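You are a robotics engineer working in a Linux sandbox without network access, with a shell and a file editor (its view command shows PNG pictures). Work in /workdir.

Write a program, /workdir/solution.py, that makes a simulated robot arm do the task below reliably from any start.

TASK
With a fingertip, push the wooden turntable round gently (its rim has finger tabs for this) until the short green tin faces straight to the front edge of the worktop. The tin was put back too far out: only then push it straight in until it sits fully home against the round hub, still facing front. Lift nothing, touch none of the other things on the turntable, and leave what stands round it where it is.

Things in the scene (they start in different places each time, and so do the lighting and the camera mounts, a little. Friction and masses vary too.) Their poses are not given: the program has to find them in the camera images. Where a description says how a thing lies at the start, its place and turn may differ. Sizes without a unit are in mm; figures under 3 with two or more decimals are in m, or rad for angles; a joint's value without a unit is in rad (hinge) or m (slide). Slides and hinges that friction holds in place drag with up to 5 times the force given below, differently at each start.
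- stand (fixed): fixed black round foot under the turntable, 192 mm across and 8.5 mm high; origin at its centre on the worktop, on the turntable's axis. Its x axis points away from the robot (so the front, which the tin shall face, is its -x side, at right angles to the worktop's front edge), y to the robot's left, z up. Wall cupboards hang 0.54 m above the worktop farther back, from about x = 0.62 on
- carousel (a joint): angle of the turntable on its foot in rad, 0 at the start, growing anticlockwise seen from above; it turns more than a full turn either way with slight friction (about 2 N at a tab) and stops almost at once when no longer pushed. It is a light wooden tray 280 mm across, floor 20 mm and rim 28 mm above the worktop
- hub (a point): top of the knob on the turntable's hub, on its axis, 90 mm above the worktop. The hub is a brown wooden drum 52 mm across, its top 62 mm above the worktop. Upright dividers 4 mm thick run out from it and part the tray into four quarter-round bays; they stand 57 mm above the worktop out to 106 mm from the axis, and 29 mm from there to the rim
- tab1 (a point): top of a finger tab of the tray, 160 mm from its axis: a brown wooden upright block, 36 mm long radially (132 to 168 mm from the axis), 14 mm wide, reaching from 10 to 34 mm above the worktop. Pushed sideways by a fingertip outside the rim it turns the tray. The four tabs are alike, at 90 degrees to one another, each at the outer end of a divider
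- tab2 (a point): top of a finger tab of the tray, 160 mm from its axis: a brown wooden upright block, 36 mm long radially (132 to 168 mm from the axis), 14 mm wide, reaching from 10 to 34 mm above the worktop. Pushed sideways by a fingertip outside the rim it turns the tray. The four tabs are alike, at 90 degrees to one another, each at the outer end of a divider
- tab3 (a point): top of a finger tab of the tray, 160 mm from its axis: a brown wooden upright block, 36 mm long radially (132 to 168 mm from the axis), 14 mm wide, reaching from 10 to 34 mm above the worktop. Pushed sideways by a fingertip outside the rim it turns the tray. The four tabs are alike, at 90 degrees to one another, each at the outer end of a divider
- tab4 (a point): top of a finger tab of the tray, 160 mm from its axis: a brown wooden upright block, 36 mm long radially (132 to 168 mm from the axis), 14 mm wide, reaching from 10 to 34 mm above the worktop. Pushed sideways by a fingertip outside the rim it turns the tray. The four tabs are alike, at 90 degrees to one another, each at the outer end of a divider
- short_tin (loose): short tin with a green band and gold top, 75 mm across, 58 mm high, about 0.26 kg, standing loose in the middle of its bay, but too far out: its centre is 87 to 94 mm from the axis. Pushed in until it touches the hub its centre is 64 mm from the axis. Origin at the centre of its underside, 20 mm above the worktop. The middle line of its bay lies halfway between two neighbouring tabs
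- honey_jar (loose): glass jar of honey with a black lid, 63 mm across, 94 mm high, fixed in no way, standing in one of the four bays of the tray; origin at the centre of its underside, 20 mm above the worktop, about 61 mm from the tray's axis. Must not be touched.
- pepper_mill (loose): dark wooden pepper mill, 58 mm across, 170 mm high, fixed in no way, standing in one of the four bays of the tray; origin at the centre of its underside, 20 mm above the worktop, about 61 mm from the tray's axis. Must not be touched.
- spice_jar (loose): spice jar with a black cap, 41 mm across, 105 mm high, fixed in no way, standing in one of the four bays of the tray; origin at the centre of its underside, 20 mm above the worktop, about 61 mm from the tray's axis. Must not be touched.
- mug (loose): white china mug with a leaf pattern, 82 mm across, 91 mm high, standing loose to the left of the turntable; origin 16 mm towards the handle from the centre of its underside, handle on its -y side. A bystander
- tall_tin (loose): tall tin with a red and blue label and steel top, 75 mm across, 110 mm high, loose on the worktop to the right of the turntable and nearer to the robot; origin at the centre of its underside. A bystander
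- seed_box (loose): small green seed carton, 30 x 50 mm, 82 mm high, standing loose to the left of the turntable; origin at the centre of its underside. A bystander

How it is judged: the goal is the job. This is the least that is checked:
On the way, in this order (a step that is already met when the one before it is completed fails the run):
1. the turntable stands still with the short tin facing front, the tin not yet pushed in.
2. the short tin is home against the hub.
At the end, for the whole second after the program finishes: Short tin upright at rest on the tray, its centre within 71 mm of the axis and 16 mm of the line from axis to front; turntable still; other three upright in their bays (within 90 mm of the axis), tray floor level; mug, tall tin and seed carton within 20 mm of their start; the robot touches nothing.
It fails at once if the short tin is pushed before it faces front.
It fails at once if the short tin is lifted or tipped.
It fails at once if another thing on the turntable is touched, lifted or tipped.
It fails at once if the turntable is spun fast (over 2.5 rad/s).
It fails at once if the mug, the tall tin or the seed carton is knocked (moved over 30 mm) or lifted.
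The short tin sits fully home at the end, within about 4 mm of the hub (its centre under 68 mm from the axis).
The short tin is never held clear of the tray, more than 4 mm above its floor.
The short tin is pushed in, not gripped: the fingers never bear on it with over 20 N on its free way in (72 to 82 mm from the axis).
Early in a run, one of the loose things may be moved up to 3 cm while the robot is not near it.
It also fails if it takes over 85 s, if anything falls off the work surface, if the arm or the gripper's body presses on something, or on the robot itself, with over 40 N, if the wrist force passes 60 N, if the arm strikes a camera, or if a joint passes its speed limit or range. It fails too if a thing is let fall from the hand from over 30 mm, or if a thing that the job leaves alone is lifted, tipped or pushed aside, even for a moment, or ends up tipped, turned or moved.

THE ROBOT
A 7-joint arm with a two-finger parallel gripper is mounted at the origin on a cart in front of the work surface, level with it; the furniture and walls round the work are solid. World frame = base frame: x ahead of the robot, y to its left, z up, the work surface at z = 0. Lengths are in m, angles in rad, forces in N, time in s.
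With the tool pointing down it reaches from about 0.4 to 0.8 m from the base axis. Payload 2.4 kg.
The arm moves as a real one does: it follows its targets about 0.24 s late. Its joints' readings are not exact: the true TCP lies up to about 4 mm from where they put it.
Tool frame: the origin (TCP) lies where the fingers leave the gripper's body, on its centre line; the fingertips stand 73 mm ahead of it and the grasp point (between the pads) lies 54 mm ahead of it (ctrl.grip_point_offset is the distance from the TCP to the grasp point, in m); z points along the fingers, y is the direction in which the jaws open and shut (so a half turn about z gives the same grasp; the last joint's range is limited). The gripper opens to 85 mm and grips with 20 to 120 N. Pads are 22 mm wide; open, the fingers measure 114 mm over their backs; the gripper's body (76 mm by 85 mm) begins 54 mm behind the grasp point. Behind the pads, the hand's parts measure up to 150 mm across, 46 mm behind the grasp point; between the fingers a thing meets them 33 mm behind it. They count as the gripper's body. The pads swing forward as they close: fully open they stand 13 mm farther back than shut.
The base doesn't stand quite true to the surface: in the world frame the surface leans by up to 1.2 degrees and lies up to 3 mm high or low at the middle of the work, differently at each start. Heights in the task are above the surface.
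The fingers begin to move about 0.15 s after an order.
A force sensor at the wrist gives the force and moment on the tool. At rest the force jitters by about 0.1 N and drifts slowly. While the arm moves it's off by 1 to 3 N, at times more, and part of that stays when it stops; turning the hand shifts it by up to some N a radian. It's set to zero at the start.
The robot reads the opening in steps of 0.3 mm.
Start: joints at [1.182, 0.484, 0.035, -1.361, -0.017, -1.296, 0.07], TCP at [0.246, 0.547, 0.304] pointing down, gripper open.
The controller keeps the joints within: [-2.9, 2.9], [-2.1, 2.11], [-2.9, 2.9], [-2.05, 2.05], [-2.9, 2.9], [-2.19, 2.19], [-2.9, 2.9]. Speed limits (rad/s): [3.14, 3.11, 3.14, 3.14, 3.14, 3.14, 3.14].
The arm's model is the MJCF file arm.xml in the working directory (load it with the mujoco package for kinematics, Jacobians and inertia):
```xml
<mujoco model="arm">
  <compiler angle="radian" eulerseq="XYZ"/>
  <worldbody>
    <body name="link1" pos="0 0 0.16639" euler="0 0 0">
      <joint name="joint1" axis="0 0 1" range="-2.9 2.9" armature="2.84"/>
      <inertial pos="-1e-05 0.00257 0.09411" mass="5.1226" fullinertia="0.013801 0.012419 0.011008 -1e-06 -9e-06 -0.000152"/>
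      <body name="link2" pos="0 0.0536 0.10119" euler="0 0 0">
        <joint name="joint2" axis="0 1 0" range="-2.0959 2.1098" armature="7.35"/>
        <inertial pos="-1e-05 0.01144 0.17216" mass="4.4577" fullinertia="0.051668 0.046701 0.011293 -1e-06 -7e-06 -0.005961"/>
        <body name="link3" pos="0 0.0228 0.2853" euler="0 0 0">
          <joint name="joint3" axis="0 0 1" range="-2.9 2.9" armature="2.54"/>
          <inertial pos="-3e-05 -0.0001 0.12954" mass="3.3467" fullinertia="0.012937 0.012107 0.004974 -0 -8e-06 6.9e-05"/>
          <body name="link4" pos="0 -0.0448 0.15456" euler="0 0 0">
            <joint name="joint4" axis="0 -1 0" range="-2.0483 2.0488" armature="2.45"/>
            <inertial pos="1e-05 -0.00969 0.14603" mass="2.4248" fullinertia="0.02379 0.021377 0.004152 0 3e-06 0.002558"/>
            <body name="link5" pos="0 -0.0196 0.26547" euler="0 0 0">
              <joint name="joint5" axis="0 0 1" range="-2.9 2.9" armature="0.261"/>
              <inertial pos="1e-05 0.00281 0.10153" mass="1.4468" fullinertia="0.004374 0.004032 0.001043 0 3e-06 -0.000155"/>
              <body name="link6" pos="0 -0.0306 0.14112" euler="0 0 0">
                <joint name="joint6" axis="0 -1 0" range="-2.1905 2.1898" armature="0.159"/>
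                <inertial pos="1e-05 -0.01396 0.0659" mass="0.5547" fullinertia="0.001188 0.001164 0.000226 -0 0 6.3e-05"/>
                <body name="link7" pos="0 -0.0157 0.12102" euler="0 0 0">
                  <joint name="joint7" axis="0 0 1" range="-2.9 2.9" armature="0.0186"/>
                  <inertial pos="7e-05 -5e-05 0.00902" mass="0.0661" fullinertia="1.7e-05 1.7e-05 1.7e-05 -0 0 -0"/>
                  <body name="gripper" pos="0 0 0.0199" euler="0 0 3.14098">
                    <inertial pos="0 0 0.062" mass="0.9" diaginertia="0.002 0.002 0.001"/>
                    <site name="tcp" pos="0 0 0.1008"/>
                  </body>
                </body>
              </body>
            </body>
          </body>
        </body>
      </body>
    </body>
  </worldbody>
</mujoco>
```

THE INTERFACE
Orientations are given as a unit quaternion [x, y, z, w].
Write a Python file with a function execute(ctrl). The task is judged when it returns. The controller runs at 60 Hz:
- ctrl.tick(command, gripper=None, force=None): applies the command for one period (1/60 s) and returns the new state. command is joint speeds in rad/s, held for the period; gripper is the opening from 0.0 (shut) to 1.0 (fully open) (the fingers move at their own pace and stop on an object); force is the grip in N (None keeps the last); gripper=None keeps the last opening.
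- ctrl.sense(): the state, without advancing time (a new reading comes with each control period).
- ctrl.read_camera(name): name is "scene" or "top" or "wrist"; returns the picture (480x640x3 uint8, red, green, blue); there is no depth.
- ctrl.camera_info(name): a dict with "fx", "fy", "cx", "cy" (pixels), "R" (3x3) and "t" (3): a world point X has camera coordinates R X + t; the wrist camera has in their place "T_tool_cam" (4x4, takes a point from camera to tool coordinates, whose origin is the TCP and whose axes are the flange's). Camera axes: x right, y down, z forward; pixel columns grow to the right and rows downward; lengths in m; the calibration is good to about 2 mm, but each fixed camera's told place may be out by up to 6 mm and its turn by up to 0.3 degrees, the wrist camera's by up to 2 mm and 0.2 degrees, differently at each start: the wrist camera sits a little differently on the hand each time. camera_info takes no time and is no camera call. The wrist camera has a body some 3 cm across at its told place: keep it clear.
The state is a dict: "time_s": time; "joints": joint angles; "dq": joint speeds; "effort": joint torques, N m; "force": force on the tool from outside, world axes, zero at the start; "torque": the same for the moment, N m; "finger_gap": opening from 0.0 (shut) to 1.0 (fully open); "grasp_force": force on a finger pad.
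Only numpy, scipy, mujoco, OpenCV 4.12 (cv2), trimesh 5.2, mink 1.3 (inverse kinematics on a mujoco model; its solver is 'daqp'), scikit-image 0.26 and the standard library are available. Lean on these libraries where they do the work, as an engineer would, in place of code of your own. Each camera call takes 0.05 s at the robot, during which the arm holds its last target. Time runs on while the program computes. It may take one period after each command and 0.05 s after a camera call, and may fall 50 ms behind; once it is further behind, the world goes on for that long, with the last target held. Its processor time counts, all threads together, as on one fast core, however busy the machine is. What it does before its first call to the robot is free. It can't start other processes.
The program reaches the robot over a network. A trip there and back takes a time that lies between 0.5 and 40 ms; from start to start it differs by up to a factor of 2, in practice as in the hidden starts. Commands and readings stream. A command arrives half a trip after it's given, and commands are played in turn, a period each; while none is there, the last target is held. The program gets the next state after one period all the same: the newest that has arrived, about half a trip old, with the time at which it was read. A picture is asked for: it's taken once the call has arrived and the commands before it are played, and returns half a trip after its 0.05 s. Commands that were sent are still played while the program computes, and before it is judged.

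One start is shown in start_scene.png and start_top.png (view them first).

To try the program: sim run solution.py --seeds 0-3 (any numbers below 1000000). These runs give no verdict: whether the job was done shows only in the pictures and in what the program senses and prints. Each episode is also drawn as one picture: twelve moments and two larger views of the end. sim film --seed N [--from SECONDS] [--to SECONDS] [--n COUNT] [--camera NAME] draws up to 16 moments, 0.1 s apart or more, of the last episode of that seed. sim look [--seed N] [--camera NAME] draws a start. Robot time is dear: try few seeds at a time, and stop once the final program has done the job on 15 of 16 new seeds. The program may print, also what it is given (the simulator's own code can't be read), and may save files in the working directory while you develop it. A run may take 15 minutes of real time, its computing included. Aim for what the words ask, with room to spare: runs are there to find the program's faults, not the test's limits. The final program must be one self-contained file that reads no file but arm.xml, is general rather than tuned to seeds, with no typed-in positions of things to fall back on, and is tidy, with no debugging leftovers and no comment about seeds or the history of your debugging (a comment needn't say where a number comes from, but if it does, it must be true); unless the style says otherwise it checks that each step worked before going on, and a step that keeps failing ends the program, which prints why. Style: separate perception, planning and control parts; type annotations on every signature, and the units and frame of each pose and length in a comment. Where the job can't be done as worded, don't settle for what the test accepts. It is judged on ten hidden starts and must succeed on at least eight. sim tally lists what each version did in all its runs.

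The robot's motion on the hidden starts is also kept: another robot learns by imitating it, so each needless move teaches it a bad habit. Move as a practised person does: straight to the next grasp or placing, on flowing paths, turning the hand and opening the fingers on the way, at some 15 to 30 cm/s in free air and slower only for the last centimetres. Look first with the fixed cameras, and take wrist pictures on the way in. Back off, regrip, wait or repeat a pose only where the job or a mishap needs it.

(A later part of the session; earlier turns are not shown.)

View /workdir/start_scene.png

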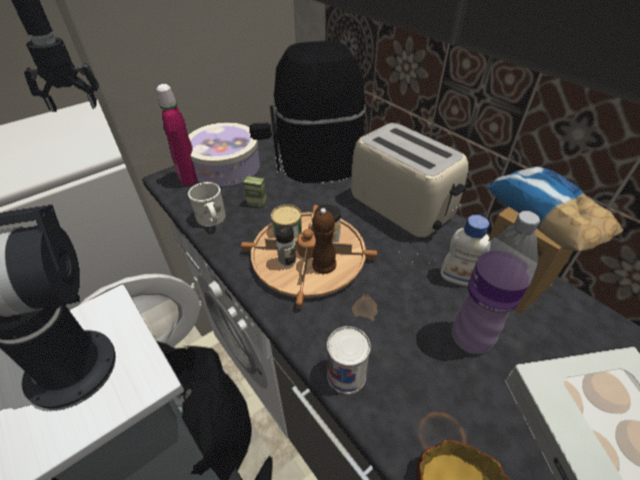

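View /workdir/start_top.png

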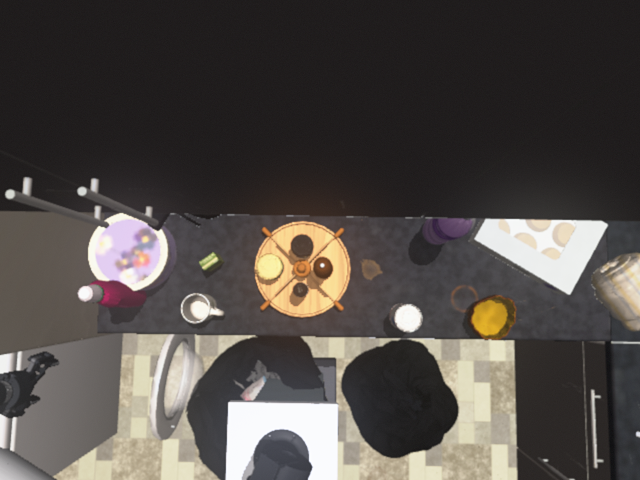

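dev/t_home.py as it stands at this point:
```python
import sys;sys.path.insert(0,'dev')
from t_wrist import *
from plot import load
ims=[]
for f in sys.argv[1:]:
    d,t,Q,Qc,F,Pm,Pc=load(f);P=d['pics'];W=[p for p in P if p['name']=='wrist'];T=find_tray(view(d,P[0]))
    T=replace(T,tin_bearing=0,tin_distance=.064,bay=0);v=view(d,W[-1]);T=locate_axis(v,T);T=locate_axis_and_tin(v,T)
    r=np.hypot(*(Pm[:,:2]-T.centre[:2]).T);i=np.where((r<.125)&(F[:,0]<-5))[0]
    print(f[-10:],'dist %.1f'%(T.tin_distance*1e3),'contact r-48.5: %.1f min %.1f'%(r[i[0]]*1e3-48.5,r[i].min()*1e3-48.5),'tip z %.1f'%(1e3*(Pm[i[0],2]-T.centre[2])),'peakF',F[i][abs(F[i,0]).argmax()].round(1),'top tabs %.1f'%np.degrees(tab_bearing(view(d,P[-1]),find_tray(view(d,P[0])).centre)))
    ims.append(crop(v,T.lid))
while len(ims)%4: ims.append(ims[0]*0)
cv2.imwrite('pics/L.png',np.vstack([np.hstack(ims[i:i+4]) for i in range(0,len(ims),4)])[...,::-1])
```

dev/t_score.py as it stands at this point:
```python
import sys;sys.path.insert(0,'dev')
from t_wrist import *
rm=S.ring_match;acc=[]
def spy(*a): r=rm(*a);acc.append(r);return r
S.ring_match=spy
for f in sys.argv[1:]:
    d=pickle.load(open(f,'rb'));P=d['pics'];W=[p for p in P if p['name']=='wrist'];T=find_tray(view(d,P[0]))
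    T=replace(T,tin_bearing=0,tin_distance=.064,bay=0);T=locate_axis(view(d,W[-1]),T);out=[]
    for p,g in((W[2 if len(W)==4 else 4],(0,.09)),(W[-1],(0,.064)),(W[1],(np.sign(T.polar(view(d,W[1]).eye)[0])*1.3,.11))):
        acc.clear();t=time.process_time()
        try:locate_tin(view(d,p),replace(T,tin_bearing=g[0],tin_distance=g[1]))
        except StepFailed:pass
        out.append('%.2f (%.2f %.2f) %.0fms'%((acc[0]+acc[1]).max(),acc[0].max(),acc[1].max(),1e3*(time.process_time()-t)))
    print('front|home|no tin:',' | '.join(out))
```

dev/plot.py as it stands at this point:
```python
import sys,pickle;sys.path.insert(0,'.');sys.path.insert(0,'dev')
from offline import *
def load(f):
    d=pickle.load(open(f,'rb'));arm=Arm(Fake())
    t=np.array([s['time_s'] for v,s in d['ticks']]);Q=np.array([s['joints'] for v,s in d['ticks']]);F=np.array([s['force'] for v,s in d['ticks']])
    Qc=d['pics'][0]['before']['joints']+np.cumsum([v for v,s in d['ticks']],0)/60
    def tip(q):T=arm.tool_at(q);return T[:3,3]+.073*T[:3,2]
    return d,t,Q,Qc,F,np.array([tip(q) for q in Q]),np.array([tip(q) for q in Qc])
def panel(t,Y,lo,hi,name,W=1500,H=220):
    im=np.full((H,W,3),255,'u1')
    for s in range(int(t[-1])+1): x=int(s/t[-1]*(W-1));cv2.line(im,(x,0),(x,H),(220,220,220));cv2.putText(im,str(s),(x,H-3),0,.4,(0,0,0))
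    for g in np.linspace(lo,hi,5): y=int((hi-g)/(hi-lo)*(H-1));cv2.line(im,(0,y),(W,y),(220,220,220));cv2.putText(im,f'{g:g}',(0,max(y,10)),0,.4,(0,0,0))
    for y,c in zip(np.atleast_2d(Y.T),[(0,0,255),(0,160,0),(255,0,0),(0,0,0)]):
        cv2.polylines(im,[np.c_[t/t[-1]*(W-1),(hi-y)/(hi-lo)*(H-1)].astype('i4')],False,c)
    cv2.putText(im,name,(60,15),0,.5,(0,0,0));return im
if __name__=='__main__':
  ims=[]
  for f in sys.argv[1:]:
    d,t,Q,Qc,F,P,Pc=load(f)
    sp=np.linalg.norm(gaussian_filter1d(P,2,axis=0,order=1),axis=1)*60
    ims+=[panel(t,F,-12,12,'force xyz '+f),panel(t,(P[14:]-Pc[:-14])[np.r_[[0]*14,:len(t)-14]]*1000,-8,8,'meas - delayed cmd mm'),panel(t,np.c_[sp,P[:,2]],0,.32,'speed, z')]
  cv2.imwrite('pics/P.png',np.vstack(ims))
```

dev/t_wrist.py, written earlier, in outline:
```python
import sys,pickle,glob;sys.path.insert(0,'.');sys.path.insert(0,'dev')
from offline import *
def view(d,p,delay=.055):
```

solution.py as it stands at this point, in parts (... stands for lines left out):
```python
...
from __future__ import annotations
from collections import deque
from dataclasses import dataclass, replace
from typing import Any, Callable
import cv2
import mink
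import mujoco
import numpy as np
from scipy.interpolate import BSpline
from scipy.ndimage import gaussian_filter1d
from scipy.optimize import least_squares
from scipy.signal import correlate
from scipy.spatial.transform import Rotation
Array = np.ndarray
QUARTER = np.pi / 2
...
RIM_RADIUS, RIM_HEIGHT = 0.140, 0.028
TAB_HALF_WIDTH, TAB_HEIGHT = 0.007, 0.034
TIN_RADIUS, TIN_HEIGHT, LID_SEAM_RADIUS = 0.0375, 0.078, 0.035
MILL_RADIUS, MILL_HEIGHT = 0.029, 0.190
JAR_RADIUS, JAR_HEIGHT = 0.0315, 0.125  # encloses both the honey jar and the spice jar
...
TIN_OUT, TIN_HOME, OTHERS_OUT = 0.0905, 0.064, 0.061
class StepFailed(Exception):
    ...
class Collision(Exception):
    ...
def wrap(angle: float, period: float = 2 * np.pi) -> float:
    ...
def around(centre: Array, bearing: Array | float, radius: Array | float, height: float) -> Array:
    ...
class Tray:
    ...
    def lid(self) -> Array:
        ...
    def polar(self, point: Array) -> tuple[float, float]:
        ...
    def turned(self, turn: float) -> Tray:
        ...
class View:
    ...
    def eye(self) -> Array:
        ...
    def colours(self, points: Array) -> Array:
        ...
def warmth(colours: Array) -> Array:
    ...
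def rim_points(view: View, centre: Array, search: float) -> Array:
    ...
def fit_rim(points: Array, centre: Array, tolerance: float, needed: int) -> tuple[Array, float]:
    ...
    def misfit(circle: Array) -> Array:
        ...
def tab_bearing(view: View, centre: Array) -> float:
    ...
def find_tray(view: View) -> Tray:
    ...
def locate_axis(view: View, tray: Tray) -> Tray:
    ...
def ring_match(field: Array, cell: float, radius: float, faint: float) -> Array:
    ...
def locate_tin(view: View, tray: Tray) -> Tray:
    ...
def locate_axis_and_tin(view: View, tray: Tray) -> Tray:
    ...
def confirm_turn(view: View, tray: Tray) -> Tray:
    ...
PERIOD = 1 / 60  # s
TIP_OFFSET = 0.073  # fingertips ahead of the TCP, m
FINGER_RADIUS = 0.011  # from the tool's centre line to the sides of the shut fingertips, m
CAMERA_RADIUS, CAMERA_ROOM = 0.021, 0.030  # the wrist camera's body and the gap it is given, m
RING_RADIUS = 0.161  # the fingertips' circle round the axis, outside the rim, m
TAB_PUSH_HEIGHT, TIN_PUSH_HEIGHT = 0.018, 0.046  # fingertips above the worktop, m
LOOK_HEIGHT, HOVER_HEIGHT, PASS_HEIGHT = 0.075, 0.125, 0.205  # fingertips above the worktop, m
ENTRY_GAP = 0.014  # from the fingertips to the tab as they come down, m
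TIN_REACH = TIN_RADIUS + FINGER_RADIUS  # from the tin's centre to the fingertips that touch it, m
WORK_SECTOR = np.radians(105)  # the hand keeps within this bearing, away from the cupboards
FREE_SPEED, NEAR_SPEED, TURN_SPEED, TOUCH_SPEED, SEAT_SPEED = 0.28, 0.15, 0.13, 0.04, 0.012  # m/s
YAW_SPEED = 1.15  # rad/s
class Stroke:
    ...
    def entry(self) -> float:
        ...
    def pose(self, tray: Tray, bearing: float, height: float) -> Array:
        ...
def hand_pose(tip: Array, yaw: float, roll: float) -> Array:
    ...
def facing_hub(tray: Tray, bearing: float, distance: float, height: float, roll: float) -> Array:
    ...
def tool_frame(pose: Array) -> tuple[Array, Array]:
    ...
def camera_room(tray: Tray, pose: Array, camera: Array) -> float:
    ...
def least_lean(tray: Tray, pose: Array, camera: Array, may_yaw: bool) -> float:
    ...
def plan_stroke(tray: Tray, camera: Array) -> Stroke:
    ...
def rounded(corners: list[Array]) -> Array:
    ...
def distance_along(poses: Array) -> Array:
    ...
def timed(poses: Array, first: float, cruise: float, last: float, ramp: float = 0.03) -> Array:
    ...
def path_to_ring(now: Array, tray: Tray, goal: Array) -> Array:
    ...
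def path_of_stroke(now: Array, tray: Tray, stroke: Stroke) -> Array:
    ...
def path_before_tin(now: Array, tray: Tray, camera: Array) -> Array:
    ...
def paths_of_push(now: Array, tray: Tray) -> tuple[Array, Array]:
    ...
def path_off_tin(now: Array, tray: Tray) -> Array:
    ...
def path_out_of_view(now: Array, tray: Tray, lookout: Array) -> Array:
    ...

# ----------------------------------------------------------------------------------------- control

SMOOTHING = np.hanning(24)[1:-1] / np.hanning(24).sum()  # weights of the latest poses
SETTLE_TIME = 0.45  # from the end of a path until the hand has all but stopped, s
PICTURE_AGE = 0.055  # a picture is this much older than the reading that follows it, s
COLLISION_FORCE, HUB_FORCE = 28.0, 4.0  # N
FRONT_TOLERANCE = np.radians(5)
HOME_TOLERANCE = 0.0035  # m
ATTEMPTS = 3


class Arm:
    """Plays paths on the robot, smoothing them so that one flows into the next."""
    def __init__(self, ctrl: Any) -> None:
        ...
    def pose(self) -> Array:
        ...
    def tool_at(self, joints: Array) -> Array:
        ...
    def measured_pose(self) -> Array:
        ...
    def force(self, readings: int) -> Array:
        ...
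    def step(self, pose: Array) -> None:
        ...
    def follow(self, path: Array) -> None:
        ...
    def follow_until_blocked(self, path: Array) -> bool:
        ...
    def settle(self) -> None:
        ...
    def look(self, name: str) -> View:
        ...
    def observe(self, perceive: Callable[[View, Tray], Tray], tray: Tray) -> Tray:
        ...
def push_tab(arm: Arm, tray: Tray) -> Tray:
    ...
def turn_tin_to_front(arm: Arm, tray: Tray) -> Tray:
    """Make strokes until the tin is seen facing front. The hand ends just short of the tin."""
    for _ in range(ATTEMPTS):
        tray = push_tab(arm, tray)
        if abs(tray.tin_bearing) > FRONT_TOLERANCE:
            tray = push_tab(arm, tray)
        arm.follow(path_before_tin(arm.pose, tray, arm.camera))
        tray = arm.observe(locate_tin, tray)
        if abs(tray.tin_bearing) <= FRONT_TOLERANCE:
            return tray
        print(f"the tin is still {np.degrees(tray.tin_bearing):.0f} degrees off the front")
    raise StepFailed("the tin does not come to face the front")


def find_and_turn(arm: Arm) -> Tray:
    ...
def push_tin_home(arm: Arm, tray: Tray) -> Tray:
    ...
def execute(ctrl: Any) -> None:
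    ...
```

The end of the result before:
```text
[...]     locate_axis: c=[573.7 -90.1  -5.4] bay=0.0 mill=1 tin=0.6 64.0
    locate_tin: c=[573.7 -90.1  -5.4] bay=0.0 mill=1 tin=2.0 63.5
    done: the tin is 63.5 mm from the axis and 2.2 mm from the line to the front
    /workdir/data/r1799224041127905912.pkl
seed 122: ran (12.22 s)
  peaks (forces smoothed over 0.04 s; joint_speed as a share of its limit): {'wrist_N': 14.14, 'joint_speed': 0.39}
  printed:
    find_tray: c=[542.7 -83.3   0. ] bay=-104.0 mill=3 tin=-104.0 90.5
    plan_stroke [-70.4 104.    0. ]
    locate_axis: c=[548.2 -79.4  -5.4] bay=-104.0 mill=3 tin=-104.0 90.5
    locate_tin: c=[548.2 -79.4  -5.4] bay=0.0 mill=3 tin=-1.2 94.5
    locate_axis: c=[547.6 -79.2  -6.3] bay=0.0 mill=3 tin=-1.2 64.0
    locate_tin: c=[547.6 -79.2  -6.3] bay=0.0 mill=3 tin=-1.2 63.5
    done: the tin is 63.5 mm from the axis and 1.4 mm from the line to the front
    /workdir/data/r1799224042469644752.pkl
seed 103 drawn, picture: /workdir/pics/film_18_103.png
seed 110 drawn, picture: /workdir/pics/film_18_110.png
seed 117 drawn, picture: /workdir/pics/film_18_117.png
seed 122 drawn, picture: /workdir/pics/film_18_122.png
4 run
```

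```bash
cd /workdir; python dev/t_home.py data/r*.pkl; python dev/t_score.py data/r*.pkl; python dev/plot.py data/r1799224042749495712.pkl data/r1799224041127905912.pkl; sim film --seed 103 --from 3 --to 7 --n 12 --camera scene
cat > dev/t_moved.py <<'E'
import sys;sys.path.insert(0,'dev')
from t_wrist import *
ims=[]
for f in sys.argv[1:]:
    d=pickle.load(open(f,'rb'));P=d['pics'];a,b=[p['img'][195:355,80:530] for p in(P[0],P[-1])]
    ims.append(np.hstack([a,b,cv2.absdiff(a,b)]))
cv2.imwrite('pics/M.png',cv2.resize(np.vstack(ims),None,fx=1.35,fy=1.35)[...,::-1])
E
python dev/t_moved.py data/r*.pkl $(ls old/r*.pkl | tail -4)
```

View /workdir/pics/M.png

View /workdir/pics/P.png

```text
905912.pkl dist 63.5 contact r-48.5: 64.2 min 64.2 tip z 48.6 peakF [-13.7   1.    9.6] top tabs 44.6
475353.pkl dist 65.6 contact r-48.5: 64.1 min 64.1 tip z 47.2 peakF [-13.1   0.5  11.2] top tabs 45.0
644752.pkl dist 63.5 contact r-48.5: 62.9 min 62.8 tip z 47.4 peakF [-12.5   0.8   7.4] top tabs 46.0
495712.pkl dist 64.0 contact r-48.5: 63.1 min 63.1 tip z 45.9 peakF [-12.    0.6   6.1] top tabs 45.5
front|home|no tin: 0.86 (0.52 0.35) 18ms | 0.87 (0.52 0.37) 14ms | 0.15 (0.12 0.06) 15ms
front|home|no tin: 0.56 (0.33 0.26) 15ms | 0.87 (0.50 0.43) 14ms | 0.29 (0.19 0.11) 14ms
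front|home|no tin: 0.92 (0.56 0.38) 14ms | 0.97 (0.57 0.43) 14ms | 0.19 (0.12 0.09) 14ms
front|home|no tin: 0.65 (0.41 0.28) 14ms | 0.90 (0.55 0.38) 14ms | 0.27 (0.19 0.10) 15ms
picture: /workdir/pics/part_0_103.png
```

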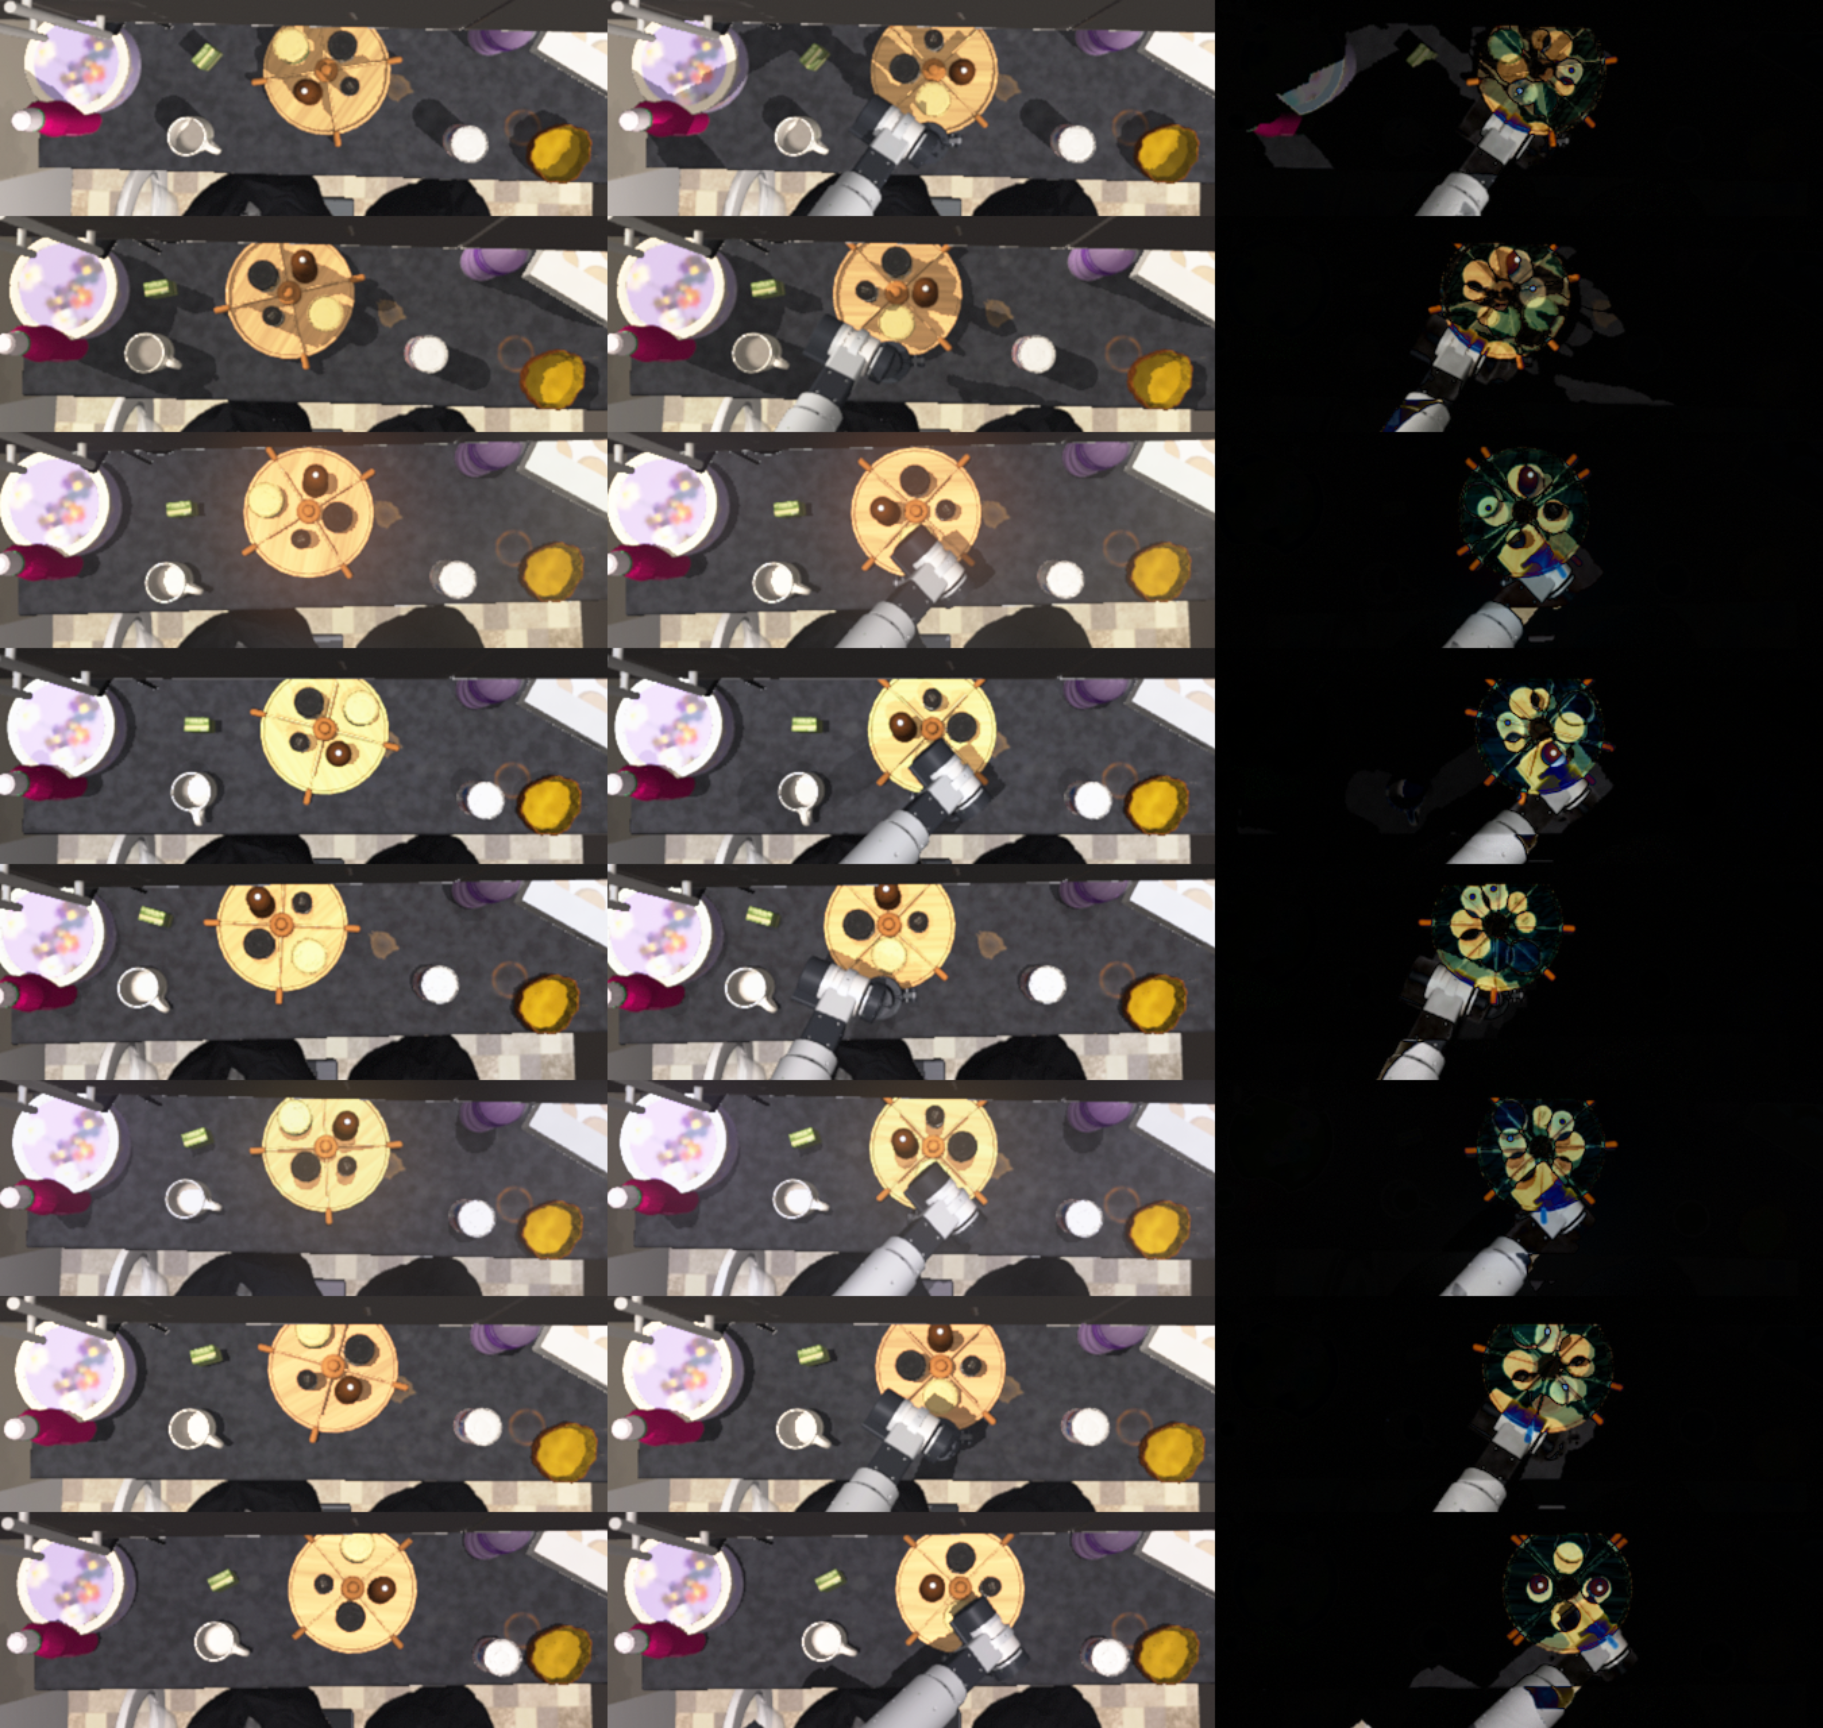

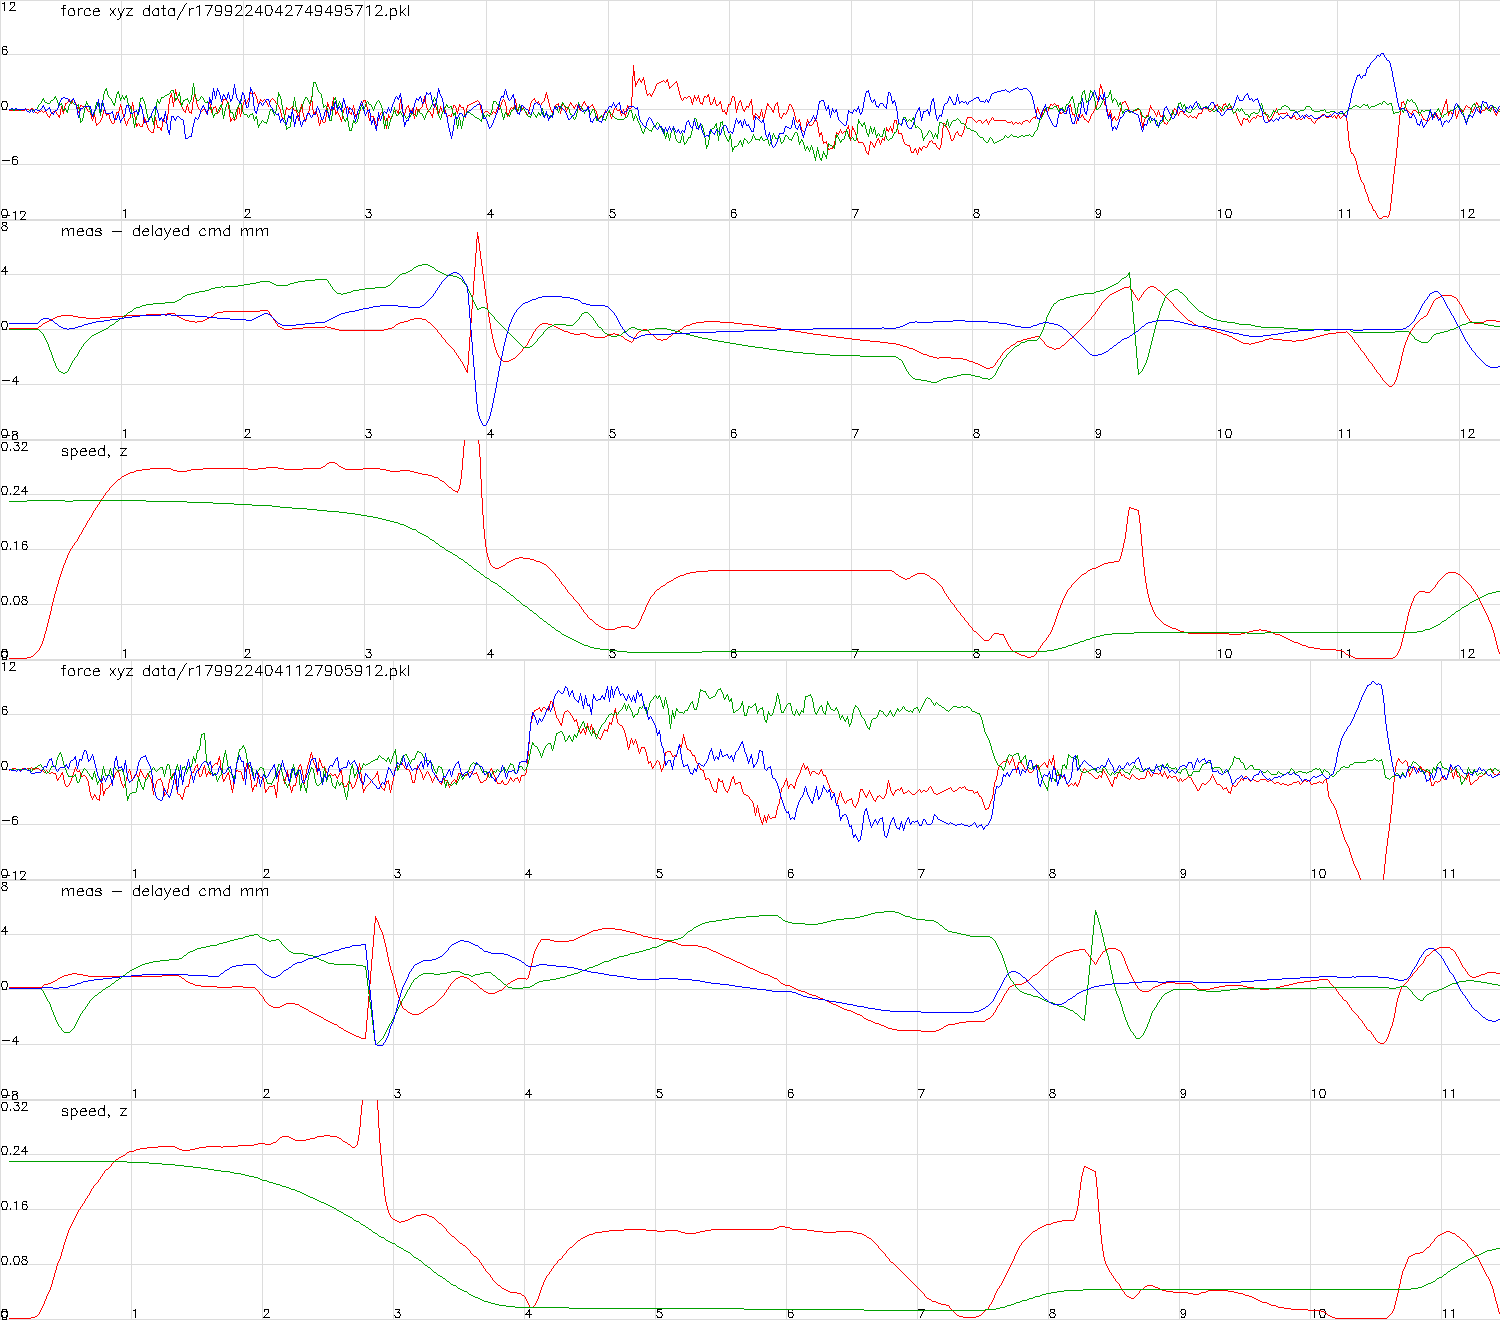

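```bash
cd /workdir; python - <<'E'
s=open('solution.py').read()
s=s.replace('''        if abs(tray.tin_bearing) > FRONT_TOLERANCE:
            tray = push_tab(arm, tray)''','''        if abs(tray.tin_bearing) > FRONT_TOLERANCE:  # the last quarter of a long turn
            tray = push_tab(arm, tray)''')
open('solution.py','w').write(s)
E
cat > dev/fault.py <<'E'

_plan=plan_stroke; _confirm=confirm_turn; _n={'plan':0,'confirm':0}
def plan_stroke(tray,camera):
    s=_plan(tray,camera); _n['plan']+=1
    return replace(s,turn=s.turn/2) if _n['plan']==1 else replace(s,turn=s.turn+np.copysign(.075,s.turn)) if _n['plan']==2 else s
def confirm_turn(view,tray):
    _n['confirm']+=1
    if _n['confirm']<=2: raise StepFailed('injected')
    if _n['confirm']==3:
        _confirm(view,tray); globals()['FRONT_TOLERANCE']=np.radians(3); return replace(tray,tin_bearing=0.)
    return _confirm(view,tray)
E
mv data/r*.pkl old/; cat solution.py dev/fault.py dev/rec.py > dev/runf.py; sim run dev/runf.py --seeds 106; python dev/plot.py data/r*.pkl
```

View /workdir/pics/P.png

View /workdir/pics/part_0_103.png

```text
seed 106: stopped at 0.11 s: the program stopped with an error, or used up its computing time (0.11 s)
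  peaks (forces smoothed over 0.04 s; joint_speed as a share of its limit): {'wrist_N': 0.04, 'joint_speed': 0.0}
  printed:
    Traceback (most recent call last):
      File "/workdir/dev/runf.py", line 656, in execute
        try: _execute(r)
             ~~~~~~~~^^^
      File "/workdir/dev/runf.py", line 613, in execute
        tray = push_tin_home(arm, find_and_turn(arm))
                                  ~~~~~~~~~~~~~^^^^^
      File "/workdir/dev/runf.py", line 583, in find_and_turn
        return turn_tin_to_front(arm, tray)
      File "/workdir/dev/runf.py", line 565, in turn_tin_to_front
        tray = push_tab(arm, tray)
      File "/workdir/dev/runf.py", line 554, in push_tab
        stroke = plan_stroke(tray, arm.camera)
      File "/workdir/dev/runf.py", line 638, in w
        r=fn(*a)
      File "/workdir/dev/runf.py", line 623, in plan_stroke
        s=_plan(tray,camera); _n['plan']+=1
                              ~~^^^^^^^^
    TypeError: string indices must be integers, not 'str'
    find_tray: c=[ 574.2 -128.     0. ] bay=130.8 mill=3 tin=130.8 90.5
    /workdir/data/r1799224103837981786.pkl
1 run
Traceback (most recent call last):
  File "/workdir/dev/plot.py", line 19, in <module>
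    d,t,Q,Qc,F,P,Pc=load(f)
                    ~~~~^^^
  File "/workdir/dev/plot.py", line 6, in load
    Qc=d['pics'][0]['before']['joints']+np.cumsum([v for v,s in d['ticks']],0)/60
       ~~~~~~~~~~~~~~~~~~~~~~~~~~~~~~~~^~~~~~~~~~~~~~~~~~~~~~~~~~~~~~~~~~~~~~~~~~
ValueError: operands could not be broadcast together with shapes (7,) (0,)
```

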